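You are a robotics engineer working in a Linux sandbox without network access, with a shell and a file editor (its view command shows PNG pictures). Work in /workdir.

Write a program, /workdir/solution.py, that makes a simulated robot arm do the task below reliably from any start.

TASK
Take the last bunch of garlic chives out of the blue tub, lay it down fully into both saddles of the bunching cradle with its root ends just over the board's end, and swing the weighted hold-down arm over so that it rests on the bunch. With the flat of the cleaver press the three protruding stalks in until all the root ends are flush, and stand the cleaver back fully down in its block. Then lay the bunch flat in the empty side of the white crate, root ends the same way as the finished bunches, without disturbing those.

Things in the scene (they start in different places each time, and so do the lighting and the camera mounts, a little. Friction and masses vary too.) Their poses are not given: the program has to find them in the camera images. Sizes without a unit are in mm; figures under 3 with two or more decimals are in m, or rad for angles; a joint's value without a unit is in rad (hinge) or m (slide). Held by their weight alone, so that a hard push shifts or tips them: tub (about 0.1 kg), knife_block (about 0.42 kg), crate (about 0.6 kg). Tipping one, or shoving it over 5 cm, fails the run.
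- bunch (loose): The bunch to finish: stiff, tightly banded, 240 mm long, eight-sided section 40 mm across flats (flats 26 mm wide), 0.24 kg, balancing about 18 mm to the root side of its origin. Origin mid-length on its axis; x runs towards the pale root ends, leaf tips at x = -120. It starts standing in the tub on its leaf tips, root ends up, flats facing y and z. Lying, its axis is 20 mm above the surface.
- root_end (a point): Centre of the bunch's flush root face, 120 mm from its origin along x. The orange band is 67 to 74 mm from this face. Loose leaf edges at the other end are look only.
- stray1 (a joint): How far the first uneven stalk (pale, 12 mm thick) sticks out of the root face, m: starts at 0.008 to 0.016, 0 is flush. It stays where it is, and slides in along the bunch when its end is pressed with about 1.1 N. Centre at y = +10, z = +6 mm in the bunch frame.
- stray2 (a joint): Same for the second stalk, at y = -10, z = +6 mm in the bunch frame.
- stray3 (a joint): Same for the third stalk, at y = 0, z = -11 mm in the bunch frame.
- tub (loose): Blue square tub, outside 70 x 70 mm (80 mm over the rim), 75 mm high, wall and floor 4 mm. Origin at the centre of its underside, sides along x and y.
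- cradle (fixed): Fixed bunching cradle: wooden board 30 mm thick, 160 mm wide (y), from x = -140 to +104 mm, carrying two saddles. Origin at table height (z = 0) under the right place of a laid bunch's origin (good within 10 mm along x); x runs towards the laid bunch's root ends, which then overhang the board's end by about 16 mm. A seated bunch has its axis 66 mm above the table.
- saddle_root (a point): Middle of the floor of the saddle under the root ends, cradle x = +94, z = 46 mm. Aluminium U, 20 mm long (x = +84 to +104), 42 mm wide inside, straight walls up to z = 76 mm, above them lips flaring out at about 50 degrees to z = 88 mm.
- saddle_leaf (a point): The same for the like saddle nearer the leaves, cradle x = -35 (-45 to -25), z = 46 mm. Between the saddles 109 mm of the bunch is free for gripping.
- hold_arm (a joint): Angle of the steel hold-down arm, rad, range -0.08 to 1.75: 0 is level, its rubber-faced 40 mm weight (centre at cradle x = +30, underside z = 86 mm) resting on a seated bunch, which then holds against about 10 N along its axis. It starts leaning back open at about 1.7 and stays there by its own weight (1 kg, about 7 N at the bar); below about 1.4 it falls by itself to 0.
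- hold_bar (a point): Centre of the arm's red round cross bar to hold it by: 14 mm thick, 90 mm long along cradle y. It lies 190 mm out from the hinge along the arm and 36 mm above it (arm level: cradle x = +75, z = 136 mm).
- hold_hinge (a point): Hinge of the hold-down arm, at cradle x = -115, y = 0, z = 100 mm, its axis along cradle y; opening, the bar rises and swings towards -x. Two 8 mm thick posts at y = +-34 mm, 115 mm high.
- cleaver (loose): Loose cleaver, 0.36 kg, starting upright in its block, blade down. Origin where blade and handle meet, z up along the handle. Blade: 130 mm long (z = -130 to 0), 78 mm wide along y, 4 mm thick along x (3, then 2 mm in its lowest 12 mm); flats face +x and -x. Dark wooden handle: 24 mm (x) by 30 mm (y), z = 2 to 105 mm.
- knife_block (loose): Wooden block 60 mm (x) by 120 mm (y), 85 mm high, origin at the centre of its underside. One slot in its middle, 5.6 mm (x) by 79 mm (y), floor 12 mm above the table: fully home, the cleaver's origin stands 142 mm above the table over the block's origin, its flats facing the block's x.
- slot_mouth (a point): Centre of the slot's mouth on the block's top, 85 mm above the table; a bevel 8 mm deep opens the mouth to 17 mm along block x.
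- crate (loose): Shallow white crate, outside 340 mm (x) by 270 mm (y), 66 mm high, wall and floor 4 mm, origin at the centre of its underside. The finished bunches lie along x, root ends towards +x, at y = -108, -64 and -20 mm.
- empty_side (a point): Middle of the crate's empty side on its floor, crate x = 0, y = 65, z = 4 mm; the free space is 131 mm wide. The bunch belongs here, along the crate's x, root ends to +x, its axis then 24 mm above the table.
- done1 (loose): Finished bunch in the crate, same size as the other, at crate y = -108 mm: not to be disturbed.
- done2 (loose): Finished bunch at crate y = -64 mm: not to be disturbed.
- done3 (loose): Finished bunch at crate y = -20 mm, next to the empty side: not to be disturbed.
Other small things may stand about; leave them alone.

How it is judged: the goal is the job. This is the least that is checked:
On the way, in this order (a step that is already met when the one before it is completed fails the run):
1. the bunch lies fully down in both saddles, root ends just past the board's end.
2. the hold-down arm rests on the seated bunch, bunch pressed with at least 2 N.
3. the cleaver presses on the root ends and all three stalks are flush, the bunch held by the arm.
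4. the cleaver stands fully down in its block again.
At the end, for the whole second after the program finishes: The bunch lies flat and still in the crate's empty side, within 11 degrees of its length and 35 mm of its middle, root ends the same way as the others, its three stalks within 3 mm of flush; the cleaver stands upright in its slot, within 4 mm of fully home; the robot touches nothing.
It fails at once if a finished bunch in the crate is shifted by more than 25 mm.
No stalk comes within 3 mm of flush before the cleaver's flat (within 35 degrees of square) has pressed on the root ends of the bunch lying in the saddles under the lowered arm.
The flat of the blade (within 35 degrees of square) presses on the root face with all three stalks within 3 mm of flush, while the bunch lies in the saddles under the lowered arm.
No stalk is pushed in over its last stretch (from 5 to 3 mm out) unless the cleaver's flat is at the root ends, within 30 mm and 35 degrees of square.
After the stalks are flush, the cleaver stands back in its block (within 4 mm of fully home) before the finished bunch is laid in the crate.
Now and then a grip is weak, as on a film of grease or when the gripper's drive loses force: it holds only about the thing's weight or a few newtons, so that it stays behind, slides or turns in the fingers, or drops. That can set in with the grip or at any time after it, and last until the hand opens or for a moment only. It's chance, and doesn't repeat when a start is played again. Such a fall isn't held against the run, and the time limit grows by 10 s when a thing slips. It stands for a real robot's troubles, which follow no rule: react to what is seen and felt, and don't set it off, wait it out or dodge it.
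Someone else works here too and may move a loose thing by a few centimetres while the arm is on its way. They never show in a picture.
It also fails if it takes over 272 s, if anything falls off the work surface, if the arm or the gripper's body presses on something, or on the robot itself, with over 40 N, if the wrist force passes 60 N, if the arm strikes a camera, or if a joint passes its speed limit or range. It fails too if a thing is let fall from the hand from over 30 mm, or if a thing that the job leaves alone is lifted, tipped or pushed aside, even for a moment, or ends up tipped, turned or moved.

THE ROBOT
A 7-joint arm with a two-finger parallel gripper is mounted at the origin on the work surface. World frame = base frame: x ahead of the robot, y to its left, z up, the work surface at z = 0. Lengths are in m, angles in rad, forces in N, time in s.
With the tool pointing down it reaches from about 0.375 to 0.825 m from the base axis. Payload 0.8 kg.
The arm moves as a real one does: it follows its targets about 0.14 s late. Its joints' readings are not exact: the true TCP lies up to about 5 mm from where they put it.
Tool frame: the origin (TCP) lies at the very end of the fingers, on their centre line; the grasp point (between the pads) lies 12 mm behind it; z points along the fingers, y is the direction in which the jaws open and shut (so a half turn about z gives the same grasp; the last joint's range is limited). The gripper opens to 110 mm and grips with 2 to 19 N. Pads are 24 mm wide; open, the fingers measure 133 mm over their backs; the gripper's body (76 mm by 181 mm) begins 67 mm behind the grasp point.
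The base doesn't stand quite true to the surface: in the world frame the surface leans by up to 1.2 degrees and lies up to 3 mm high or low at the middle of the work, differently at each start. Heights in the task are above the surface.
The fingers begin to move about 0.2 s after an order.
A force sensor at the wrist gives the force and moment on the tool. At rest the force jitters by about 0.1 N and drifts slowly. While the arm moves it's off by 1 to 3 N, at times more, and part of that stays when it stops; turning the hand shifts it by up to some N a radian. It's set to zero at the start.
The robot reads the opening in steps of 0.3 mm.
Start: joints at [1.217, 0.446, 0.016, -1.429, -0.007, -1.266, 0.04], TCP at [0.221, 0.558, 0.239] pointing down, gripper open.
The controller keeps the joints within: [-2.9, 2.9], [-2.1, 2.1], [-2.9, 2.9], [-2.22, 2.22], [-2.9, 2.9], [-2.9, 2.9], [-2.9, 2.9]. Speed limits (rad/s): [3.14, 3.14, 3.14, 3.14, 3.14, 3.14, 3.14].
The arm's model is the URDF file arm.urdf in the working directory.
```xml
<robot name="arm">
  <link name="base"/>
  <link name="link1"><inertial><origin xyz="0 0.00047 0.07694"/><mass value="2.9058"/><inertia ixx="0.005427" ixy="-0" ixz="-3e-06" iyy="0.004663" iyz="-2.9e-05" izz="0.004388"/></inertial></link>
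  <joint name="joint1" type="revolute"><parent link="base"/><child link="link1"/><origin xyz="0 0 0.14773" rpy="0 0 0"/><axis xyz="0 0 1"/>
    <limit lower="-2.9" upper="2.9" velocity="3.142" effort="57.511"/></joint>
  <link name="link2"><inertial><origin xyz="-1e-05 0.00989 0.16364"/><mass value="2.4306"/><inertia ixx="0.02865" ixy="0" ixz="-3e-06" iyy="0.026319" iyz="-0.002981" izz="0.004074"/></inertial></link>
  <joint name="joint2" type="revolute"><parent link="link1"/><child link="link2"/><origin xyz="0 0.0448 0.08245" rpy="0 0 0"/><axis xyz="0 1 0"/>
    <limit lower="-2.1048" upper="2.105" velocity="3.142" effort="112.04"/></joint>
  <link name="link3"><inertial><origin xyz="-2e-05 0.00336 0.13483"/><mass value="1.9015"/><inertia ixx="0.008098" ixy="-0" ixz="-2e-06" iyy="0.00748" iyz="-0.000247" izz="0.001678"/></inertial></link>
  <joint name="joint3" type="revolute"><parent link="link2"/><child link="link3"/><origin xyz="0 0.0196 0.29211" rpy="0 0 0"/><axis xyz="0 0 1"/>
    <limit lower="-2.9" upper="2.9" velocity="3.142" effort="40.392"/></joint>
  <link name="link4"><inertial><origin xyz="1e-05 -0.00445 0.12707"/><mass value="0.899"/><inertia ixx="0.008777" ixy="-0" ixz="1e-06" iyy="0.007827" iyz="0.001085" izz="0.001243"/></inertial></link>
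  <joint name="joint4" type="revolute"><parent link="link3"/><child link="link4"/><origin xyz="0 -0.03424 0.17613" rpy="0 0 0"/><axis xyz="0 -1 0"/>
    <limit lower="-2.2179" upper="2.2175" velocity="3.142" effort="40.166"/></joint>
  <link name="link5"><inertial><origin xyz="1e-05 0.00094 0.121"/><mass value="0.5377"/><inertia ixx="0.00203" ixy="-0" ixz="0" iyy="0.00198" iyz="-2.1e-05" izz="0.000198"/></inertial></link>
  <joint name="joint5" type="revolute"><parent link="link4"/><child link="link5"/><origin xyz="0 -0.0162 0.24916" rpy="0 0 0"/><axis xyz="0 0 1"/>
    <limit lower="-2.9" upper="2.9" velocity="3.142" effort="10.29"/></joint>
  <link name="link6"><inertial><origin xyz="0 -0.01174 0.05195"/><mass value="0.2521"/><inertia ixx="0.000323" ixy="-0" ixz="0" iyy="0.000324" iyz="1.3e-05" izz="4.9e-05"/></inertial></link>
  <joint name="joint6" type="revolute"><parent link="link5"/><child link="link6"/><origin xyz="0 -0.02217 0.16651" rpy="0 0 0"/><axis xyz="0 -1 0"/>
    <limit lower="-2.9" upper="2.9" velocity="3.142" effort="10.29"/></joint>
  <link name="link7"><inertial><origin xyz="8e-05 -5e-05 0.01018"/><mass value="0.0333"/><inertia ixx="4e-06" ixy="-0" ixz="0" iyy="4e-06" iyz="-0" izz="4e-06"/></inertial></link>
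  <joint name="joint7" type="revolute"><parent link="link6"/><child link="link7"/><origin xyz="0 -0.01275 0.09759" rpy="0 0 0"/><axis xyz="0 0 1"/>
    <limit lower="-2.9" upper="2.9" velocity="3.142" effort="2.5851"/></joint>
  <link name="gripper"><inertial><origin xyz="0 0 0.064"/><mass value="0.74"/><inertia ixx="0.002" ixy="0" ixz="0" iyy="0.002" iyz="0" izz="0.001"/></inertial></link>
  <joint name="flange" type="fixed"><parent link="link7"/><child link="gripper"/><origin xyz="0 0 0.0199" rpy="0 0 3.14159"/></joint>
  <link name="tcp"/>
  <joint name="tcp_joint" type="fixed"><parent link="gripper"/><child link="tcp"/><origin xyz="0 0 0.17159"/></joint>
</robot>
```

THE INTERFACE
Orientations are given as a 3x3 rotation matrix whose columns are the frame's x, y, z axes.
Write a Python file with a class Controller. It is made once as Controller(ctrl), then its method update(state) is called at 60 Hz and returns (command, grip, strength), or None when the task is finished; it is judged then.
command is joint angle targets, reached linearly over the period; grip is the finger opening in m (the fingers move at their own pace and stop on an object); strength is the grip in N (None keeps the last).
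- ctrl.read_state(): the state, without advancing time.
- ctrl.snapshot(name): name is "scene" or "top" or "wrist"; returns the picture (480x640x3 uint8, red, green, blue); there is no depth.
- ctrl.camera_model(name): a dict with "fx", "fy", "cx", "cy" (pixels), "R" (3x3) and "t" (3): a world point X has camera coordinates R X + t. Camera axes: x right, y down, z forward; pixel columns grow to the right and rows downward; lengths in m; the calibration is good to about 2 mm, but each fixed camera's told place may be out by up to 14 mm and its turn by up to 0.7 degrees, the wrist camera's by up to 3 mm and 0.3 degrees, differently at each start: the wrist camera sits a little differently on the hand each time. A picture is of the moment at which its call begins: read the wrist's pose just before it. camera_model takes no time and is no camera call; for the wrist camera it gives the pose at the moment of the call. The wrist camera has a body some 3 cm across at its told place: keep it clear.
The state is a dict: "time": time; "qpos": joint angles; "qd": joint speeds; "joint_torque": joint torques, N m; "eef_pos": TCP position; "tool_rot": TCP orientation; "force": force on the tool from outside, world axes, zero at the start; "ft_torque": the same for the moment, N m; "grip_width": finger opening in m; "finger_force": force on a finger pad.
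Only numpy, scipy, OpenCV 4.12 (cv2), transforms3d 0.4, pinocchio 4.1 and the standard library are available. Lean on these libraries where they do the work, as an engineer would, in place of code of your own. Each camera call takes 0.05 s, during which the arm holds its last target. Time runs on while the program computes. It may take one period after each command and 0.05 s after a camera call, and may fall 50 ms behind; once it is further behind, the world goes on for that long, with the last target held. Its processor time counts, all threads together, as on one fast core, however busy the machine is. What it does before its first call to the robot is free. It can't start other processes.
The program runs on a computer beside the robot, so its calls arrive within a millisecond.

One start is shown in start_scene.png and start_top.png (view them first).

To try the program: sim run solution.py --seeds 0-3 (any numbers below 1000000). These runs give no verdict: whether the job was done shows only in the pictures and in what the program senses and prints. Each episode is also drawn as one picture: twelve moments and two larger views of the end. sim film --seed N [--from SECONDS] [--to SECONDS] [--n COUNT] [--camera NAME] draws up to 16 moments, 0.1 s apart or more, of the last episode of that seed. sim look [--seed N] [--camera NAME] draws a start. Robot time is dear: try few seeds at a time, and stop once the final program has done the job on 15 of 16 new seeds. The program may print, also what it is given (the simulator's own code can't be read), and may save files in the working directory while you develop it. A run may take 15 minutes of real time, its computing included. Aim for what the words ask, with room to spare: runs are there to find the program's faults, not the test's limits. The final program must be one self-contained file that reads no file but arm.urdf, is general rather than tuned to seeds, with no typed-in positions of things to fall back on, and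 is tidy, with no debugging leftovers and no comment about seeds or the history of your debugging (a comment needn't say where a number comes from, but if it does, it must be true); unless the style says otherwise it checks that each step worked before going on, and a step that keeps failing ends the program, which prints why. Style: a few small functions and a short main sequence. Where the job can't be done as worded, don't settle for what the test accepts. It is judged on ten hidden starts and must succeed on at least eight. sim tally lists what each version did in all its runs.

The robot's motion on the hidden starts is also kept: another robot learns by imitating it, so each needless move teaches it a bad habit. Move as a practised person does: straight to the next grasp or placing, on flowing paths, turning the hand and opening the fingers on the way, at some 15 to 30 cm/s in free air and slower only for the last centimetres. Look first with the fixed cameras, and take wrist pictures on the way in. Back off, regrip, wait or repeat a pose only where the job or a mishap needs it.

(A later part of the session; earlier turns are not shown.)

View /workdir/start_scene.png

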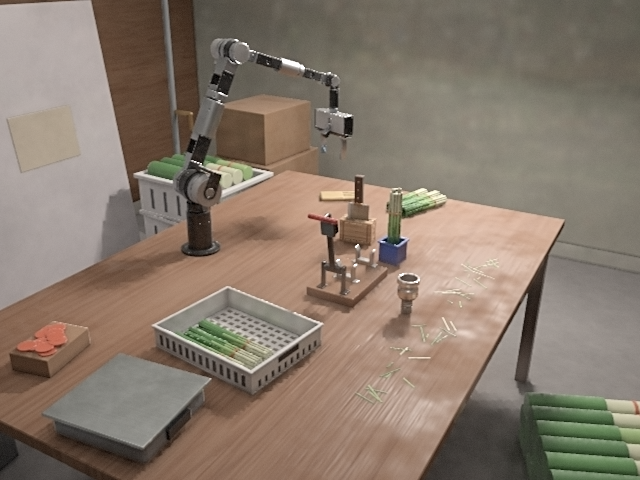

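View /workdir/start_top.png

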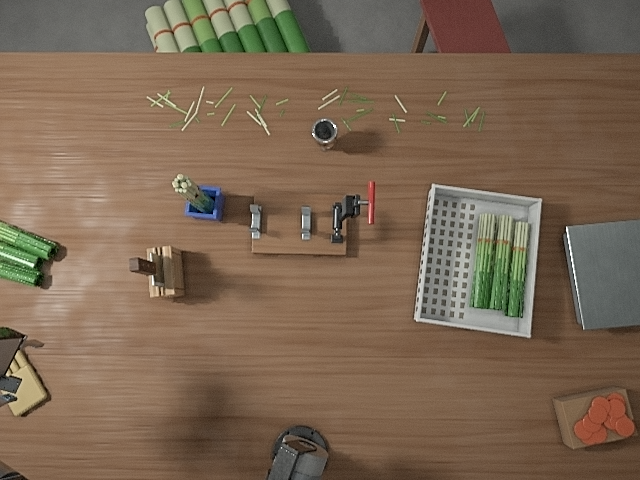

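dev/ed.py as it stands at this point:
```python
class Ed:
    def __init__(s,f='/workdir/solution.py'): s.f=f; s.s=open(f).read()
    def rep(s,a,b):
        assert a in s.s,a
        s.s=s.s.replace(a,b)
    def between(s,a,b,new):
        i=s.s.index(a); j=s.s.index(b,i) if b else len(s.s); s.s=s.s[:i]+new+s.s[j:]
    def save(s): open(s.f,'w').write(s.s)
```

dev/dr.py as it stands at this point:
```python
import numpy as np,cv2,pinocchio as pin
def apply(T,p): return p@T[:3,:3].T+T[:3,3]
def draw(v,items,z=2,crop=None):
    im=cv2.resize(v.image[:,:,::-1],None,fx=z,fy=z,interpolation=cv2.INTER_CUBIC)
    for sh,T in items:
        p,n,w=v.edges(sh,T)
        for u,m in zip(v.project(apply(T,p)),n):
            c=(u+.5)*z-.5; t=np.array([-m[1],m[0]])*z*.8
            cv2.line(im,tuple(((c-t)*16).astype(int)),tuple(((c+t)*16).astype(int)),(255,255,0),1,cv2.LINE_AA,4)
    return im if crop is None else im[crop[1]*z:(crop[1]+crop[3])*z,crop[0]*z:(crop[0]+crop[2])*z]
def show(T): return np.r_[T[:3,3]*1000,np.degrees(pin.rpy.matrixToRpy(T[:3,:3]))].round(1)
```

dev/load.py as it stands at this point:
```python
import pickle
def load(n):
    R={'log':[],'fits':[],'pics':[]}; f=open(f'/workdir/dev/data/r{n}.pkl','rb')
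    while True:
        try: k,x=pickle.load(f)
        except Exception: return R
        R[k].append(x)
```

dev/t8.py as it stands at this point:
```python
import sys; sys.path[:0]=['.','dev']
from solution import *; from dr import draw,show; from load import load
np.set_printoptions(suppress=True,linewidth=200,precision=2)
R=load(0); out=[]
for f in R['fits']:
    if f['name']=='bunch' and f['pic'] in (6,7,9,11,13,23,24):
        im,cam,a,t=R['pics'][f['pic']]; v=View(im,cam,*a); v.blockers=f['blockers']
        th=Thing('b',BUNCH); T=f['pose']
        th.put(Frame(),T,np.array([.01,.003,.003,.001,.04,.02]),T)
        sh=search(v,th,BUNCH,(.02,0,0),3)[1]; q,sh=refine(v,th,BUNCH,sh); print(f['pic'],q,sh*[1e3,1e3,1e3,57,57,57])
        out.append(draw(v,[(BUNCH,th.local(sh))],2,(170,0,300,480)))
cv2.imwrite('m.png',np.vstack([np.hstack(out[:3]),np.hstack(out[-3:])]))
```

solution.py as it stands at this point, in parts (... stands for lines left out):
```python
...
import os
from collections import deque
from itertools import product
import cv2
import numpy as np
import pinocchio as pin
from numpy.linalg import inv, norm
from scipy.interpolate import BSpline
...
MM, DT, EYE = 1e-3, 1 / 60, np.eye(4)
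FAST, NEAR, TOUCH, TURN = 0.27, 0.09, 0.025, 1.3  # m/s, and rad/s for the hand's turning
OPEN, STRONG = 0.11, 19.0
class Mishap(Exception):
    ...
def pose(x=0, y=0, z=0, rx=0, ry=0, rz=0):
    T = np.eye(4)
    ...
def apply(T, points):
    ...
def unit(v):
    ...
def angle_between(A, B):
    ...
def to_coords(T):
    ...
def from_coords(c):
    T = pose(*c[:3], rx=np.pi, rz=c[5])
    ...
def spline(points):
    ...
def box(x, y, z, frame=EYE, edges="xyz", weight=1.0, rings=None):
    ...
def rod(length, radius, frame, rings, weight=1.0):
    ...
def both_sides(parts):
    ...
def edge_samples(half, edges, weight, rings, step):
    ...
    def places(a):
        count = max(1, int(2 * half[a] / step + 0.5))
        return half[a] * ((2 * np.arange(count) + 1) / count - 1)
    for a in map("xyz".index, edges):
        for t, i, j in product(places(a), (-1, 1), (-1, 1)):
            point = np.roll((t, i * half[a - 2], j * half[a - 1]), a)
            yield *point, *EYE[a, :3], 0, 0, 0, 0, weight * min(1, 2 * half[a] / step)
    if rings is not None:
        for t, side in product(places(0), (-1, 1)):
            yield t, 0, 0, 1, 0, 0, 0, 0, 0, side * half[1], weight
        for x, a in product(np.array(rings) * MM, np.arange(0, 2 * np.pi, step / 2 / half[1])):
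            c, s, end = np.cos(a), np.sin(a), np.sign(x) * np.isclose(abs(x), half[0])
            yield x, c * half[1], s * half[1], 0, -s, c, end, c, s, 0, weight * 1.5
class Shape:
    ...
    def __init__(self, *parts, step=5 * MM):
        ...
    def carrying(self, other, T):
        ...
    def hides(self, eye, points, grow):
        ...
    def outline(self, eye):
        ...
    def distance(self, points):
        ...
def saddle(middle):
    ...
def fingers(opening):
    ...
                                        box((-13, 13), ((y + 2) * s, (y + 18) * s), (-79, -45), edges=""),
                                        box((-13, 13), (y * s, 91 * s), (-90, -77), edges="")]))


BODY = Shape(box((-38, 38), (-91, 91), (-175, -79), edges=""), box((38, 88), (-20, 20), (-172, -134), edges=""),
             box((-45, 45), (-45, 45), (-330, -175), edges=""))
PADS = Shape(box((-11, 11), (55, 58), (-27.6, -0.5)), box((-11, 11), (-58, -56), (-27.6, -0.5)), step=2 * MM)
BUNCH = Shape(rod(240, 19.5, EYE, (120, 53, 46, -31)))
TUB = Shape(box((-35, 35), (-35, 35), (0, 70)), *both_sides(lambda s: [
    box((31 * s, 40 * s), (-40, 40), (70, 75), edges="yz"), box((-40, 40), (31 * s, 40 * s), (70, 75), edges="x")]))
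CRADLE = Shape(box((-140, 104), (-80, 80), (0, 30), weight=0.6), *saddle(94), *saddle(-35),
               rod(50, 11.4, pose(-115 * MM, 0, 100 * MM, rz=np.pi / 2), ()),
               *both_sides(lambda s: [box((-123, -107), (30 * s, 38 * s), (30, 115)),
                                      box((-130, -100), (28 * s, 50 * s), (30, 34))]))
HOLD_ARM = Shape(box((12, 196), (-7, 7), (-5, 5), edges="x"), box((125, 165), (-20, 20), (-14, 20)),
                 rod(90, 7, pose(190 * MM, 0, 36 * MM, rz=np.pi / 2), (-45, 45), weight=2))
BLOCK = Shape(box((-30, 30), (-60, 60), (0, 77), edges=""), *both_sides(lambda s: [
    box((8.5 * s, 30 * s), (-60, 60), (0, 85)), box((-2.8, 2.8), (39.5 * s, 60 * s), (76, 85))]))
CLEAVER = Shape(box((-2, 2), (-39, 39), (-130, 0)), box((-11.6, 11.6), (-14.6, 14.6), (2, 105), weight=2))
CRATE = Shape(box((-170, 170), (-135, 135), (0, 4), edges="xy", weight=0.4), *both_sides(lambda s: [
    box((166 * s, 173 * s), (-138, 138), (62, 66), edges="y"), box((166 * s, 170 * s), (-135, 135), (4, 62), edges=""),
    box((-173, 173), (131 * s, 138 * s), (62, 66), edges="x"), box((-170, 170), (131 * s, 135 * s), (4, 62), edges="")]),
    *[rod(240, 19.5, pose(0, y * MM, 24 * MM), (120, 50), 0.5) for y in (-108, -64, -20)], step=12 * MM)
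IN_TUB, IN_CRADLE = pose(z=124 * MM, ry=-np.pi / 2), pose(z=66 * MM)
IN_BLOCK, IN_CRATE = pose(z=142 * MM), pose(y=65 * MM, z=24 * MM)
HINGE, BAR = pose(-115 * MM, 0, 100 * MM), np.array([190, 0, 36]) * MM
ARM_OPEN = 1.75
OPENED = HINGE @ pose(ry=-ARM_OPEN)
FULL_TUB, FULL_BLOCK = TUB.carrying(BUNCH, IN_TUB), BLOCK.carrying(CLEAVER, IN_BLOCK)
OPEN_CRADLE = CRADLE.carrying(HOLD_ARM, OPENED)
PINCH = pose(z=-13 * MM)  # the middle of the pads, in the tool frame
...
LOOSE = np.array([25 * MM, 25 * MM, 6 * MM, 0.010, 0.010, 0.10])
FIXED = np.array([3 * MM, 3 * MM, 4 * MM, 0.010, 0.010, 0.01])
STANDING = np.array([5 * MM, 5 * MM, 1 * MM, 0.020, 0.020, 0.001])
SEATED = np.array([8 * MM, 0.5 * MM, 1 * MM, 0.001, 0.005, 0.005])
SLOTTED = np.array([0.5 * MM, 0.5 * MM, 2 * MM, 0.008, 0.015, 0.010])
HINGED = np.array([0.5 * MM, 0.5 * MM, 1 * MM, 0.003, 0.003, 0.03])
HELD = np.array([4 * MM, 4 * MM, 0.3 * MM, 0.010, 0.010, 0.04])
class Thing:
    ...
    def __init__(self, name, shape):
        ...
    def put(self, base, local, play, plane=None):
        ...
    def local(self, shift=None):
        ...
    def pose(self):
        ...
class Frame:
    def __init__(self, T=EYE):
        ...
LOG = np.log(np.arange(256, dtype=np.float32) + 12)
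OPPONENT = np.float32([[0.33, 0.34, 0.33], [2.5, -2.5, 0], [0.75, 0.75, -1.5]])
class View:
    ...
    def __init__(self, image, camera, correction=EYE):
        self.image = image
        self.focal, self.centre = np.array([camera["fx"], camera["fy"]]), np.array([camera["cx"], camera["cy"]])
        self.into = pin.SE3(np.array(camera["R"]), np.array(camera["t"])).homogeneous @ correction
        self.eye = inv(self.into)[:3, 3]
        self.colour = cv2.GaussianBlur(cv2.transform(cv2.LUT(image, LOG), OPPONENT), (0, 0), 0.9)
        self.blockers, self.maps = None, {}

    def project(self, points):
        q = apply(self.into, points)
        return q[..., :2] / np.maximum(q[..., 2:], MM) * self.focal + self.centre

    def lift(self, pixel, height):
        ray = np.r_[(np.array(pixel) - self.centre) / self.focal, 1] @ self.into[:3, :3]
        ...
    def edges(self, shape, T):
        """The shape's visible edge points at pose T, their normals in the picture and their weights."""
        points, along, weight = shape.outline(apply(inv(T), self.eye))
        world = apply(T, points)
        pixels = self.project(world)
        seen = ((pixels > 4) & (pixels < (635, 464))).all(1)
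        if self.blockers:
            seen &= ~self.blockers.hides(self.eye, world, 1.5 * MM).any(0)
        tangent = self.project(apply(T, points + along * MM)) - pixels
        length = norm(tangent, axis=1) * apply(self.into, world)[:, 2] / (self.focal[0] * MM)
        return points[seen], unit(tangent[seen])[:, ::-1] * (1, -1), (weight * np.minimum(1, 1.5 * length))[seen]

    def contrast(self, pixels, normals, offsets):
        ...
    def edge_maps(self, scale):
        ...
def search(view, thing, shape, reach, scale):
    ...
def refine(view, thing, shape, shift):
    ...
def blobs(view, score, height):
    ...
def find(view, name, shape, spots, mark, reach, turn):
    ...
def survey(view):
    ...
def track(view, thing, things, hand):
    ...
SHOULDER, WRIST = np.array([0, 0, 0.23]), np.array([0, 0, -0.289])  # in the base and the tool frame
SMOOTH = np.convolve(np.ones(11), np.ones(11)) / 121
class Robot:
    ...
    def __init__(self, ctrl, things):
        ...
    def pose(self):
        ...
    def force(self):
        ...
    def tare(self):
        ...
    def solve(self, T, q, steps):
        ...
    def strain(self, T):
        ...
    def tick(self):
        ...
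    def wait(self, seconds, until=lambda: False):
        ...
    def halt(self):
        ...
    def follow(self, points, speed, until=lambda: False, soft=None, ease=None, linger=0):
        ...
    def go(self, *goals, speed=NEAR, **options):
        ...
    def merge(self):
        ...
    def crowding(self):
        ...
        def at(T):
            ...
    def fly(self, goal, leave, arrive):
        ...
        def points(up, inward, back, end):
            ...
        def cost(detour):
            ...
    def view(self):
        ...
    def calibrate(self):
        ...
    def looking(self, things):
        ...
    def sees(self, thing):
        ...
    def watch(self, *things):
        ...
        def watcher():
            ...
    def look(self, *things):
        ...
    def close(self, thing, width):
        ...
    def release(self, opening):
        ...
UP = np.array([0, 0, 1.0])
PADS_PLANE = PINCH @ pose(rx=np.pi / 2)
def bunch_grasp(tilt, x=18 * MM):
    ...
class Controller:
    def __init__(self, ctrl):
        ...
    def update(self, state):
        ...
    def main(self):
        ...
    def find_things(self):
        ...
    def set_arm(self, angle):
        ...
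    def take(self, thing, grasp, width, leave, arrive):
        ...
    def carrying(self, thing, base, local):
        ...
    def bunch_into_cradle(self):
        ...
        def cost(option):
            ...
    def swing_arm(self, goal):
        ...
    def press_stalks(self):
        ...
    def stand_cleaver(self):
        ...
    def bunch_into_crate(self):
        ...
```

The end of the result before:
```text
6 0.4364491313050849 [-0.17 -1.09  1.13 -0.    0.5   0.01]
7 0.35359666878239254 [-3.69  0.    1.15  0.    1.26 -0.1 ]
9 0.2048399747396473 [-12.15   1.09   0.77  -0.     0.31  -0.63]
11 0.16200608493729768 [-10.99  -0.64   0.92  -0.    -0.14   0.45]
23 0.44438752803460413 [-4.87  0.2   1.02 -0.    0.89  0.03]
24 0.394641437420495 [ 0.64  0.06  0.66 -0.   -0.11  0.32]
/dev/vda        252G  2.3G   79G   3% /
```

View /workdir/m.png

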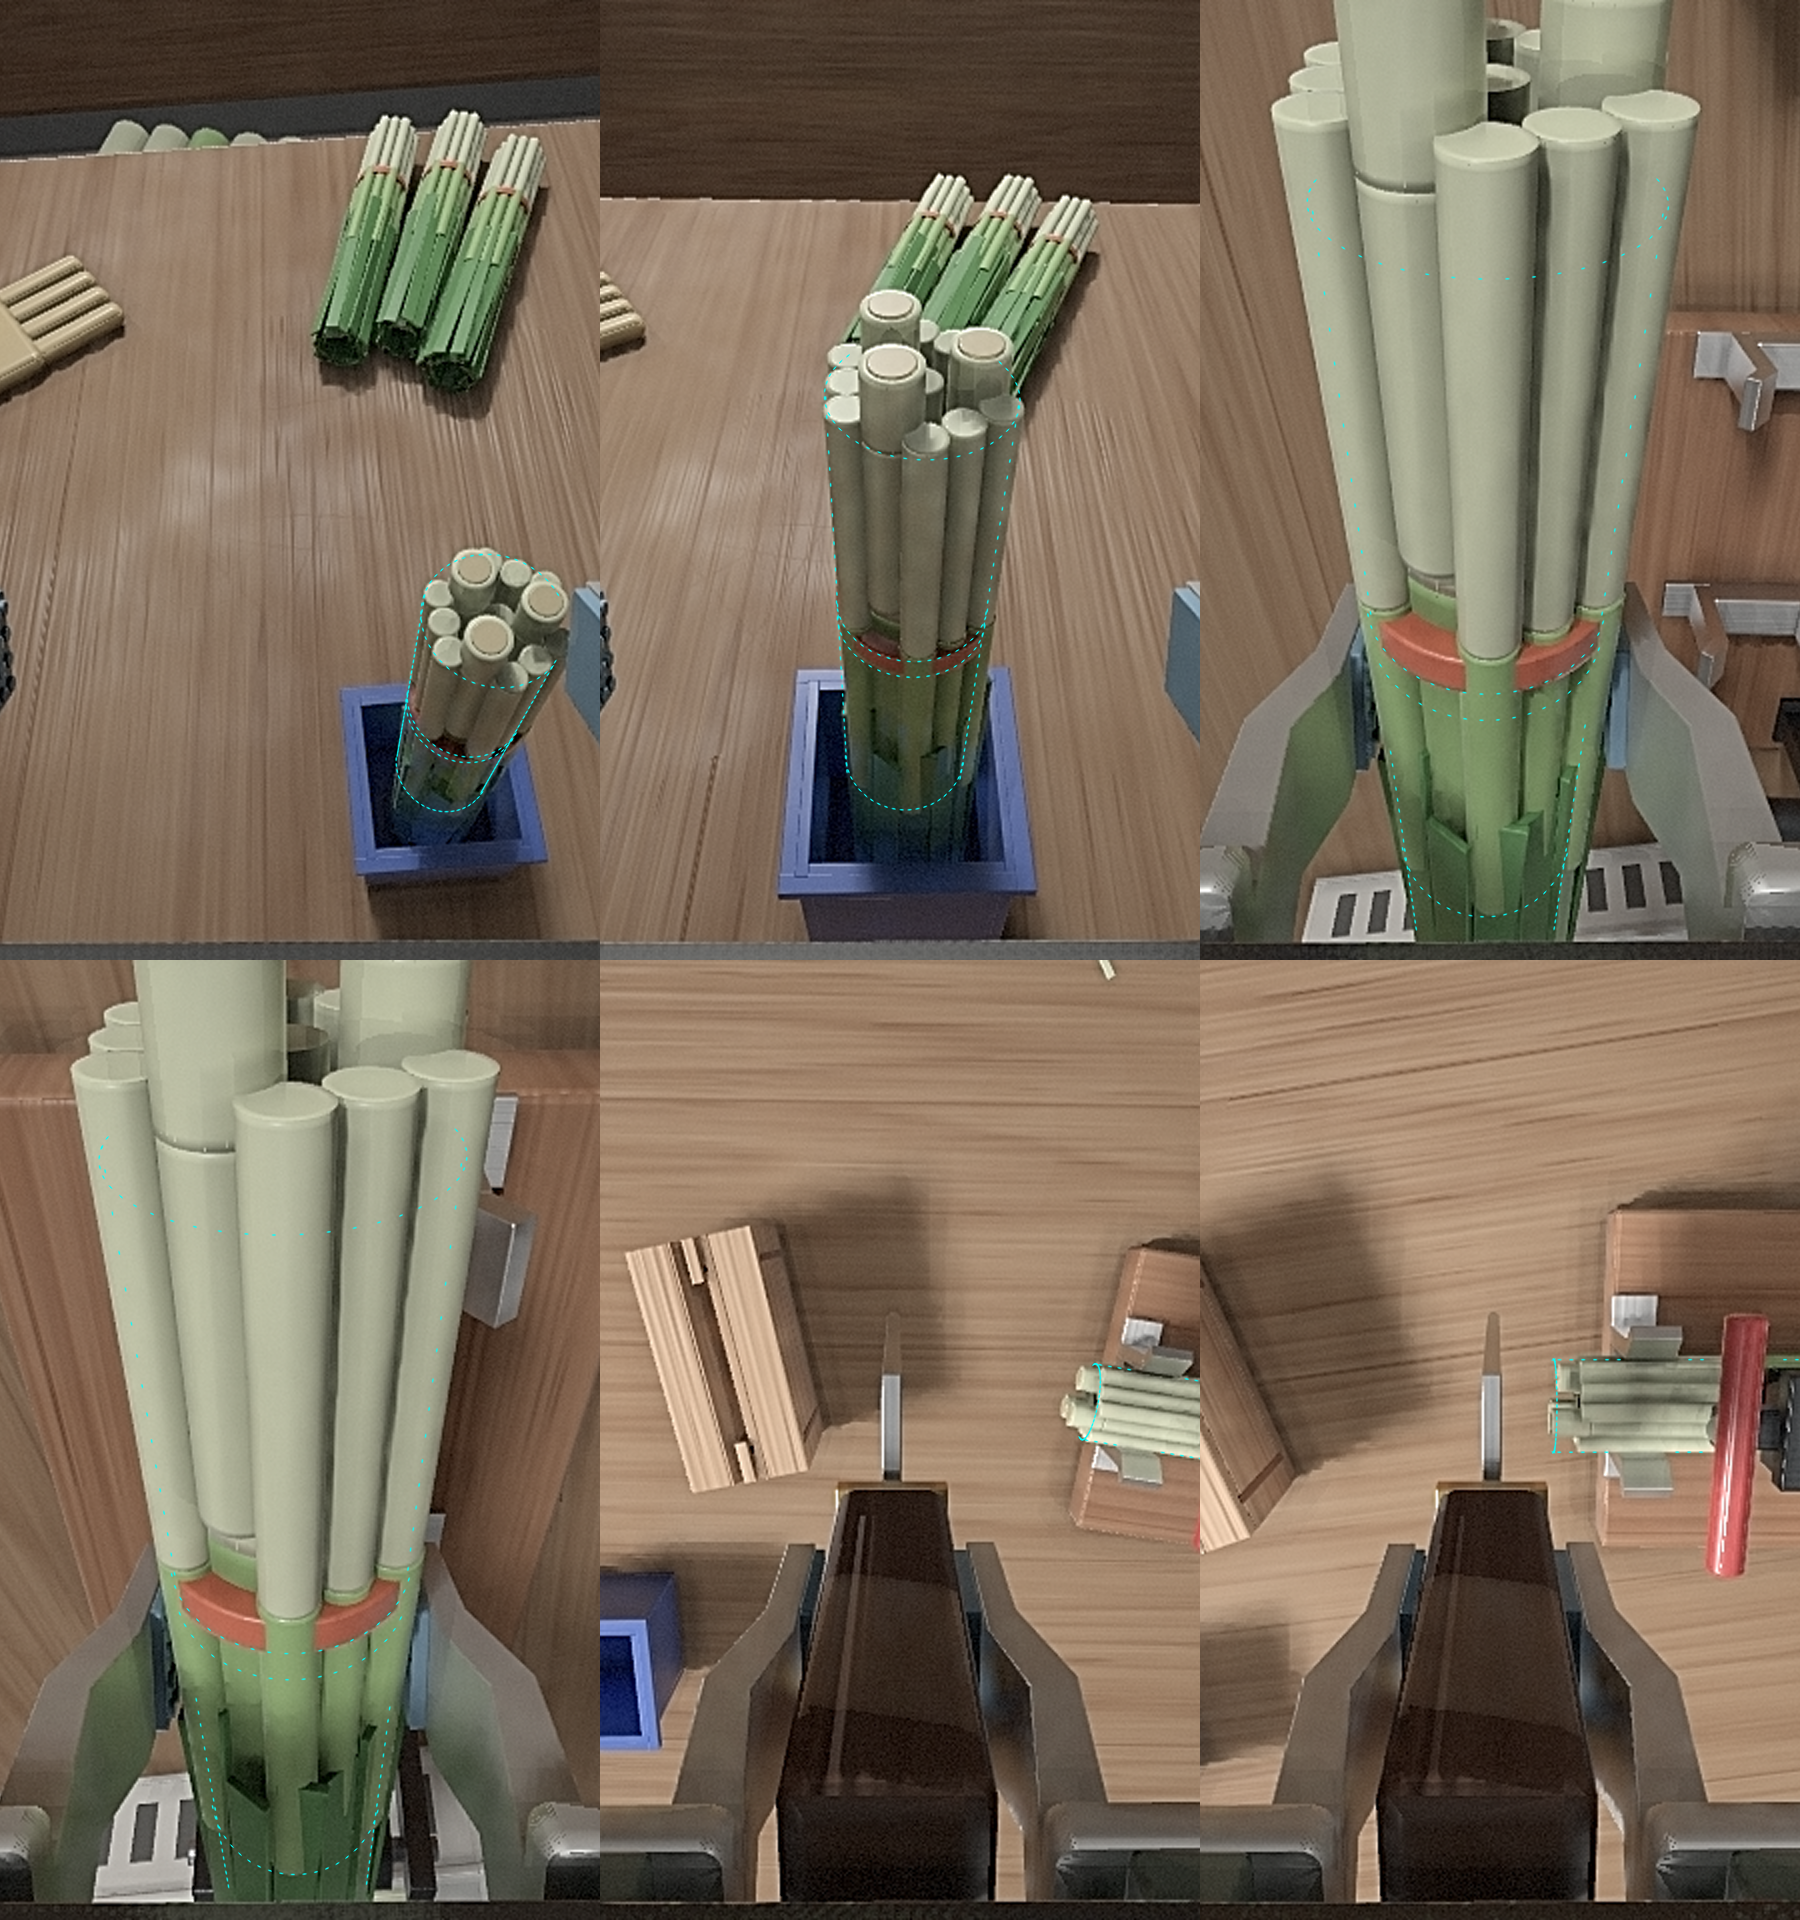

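```bash
cd /workdir; python3 - <<'E'
import sys; sys.path.insert(0,'dev')
from ed import Ed
e=Ed()
e.rep("import os\n","import copy\nimport os\n")
e.rep("    def project(self",'''    def hues(self, shrink):
        """A smaller view without brightness, in which a bunch shows its outline and band but no single stalks."""
        view = copy.copy(self)
        small = cv2.resize(self.colour, None, fx=1 / shrink, fy=1 / shrink, interpolation=cv2.INTER_AREA)
        view.colour, view.maps = cv2.GaussianBlur(small, (0, 0), 0.8) * np.float32((0.15, 1, 1)), {}
        view.focal, view.centre = self.focal / shrink, (self.centre + 0.5) / shrink - 0.5
        return view

    def project(self''')
e.rep("seen = ((pixels > 4) & (pixels < (635, 464))).all(1)","seen = ((pixels > 3) & (pixels < np.multiply(self.colour.shape[1::-1], (0.99, 0.965)))).all(1)")
e.rep("BUNCH = Shape(rod(240, 19.5, EYE, (120, 53, 46, -31)))","BUNCH = Shape(rod(240, 21, EYE, (120, 53, 46)))")
e.rep("            yield x, c * half[1], s * half[1], 0, -s, c, end, c, s, 0, weight * 1.5","            yield x, c * 0.93 * half[1], s * 0.93 * half[1], 0, -s, c, end, c, s, 0, weight * (0.5 if end else 2)")
e.save()
E
cat > dev/t8.py <<'E'
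import sys; sys.path[:0]=['.','dev']
from solution import *; from dr import draw,show; from load import load
import time
np.set_printoptions(suppress=True,linewidth=200,precision=1)
R=load(0); out=[]
for f in R['fits']:
    if f['name']=='bunch' and f['pic'] in (6,7,8,9,11,13,12,24):
        im,cam,a,t=R['pics'][f['pic']]; v0=View(im,cam,*a); v0.blockers=f['blockers']
        th=Thing('b',BUNCH); T=f['pose']; d=norm(T[:3,3]-v0.eye); v=v0.hues(max(1,round(.45/d)))
        for dx,dr in ((0,0),(.02,0),(-.02,.0),(.01,.25),(0,-.25)):
            P=T@pose(.018,rx=np.pi/2)
            th.put(Frame(),P@pose(dx,0,rz=dr)@inv(P)@T,np.array([.015,.004,.0005,.01,.01,.15]),P); t=time.time()
            sh=search(v,th,BUNCH,(.03,.008,.3),2)[1]; q,sh=refine(v,th,BUNCH,sh); print(f['pic'],round(d,2),round(q,2),show(inv(T)@th.local(sh)),round(time.time()-t,3))
        out.append(draw(v0,[(BUNCH,th.local(sh))],2,(170,0,300,480)))
cv2.imwrite('m.png',np.vstack([np.hstack(out[:3]),np.hstack(out[3:6])]))
E
python3 dev/t8.py
```

View /workdir/m.png

```text
6 0.35 0.33 [-8.1 -0.   0.3 -0.   0.8 -0. ] 0.029
6 0.35 0.35 [-5.1 -0.1  0.5 -0.   0.4 -0.2] 0.032
6 0.35 0.31 [-10.   -0.    0.2   0.    1.3   0. ] 0.021
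6 0.35 0.35 [-5.3 -0.   0.1 -0.  -0.1 -0.1] 0.028
6 0.35 0.32 [-8.7 -0.1  0.5  0.   1.4 -0. ] 0.024
7 0.26 0.44 [-2.8 -0.  -1.  -0.   0.2  0.1] 0.016
7 0.26 0.44 [-2.4 -0.  -1.  -0.   0.2  0. ] 0.018
7 0.26 0.33 [-49.6  -0.1   0.5  -0.    0.6  -0. ] 0.013
7 0.26 0.44 [-2.4 -0.  -1.3  0.  -0.1  0.1] 0.017
7 0.26 0.43 [-2.9 -0.  -0.7 -0.   0.5  0.1] 0.014
8 0.17 0.4 [-6.6 -0.   4.5 -0.   0.5 -0. ] 0.017
8 0.17 0.41 [-6.3 -0.   4.3  0.   0.2 -0. ] 0.017
8 0.17 0.4 [-7.5  0.   4.2 -0.   0.7 -0. ] 0.013
8 0.17 0.4 [-9.3  0.  -5.2  0.  -6.6 -0.1] 0.018
8 0.17 0.41 [-6.3 -0.1  6.1 -0.   1.7  0. ] 0.015
9 0.17 0.41 [-6.1 -0.   4.8 -0.   0.7 -0. ] 0.017
9 0.17 0.4 [-6.  -0.   4.3  0.   0.2 -0. ] 0.017
9 0.17 0.41 [-6.3 -0.1  5.5 -0.   1.4  0. ] 0.013
9 0.17 0.43 [-1.1  0.  -0.2 -0.  -3.  -0.1] 0.018
9 0.17 0.42 [-5.7 -0.1  6.5 -0.   1.9  0. ] 0.015
11 0.17 0.39 [-6.2  0.   4.   0.   0.1 -0. ] 0.017
11 0.17 0.39 [-5.7  0.   4.2  0.  -0.1 -0. ] 0.017
11 0.17 0.4 [-6.3 -0.   5.1  0.   1.   0. ] 0.013
11 0.17 0.42 [-7.8  0.  -5.5 -0.  -7.4 -0.1] 0.018
11 0.17 0.41 [-5.4 -0.1  6.4 -0.   1.8  0.1] 0.015
12 0.17 0.39 [-7.2 -0.2 -1.8  0.1 -5.1 -0.4] 0.016
12 0.17 0.4 [-9.2 -0.2  1.2  0.1 -3.9 -0.5] 0.013
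12 0.17 0.38 [-14.5  -0.1  -2.7   0.   -4.3  -0.2] 0.013
12 0.17 0.39 [ -4.5  -0.1  -4.8  -0.  -11.4  -0.2] 0.018
12 0.17 0.43 [-8.  -0.3  5.7 -0.   3.9  0. ] 0.01
24 0.38 0.35 [ 0.4 -0.2 -0.8 -0.   0.3  0.1] 0.018
24 0.38 0.32 [ 3.8 -0.1 -0.9 -0.   0.1  0.1] 0.021
24 0.38 0.31 [-25.7  -0.2  -0.6  -0.    0.2   0.1] 0.016
24 0.38 0.35 [ 3.1 -0.  -4.5 -0.  -5.6 -0.2] 0.019
24 0.38 0.36 [-0.1 -0.2 -0.5 -0.1  1.7  0.3] 0.016
```

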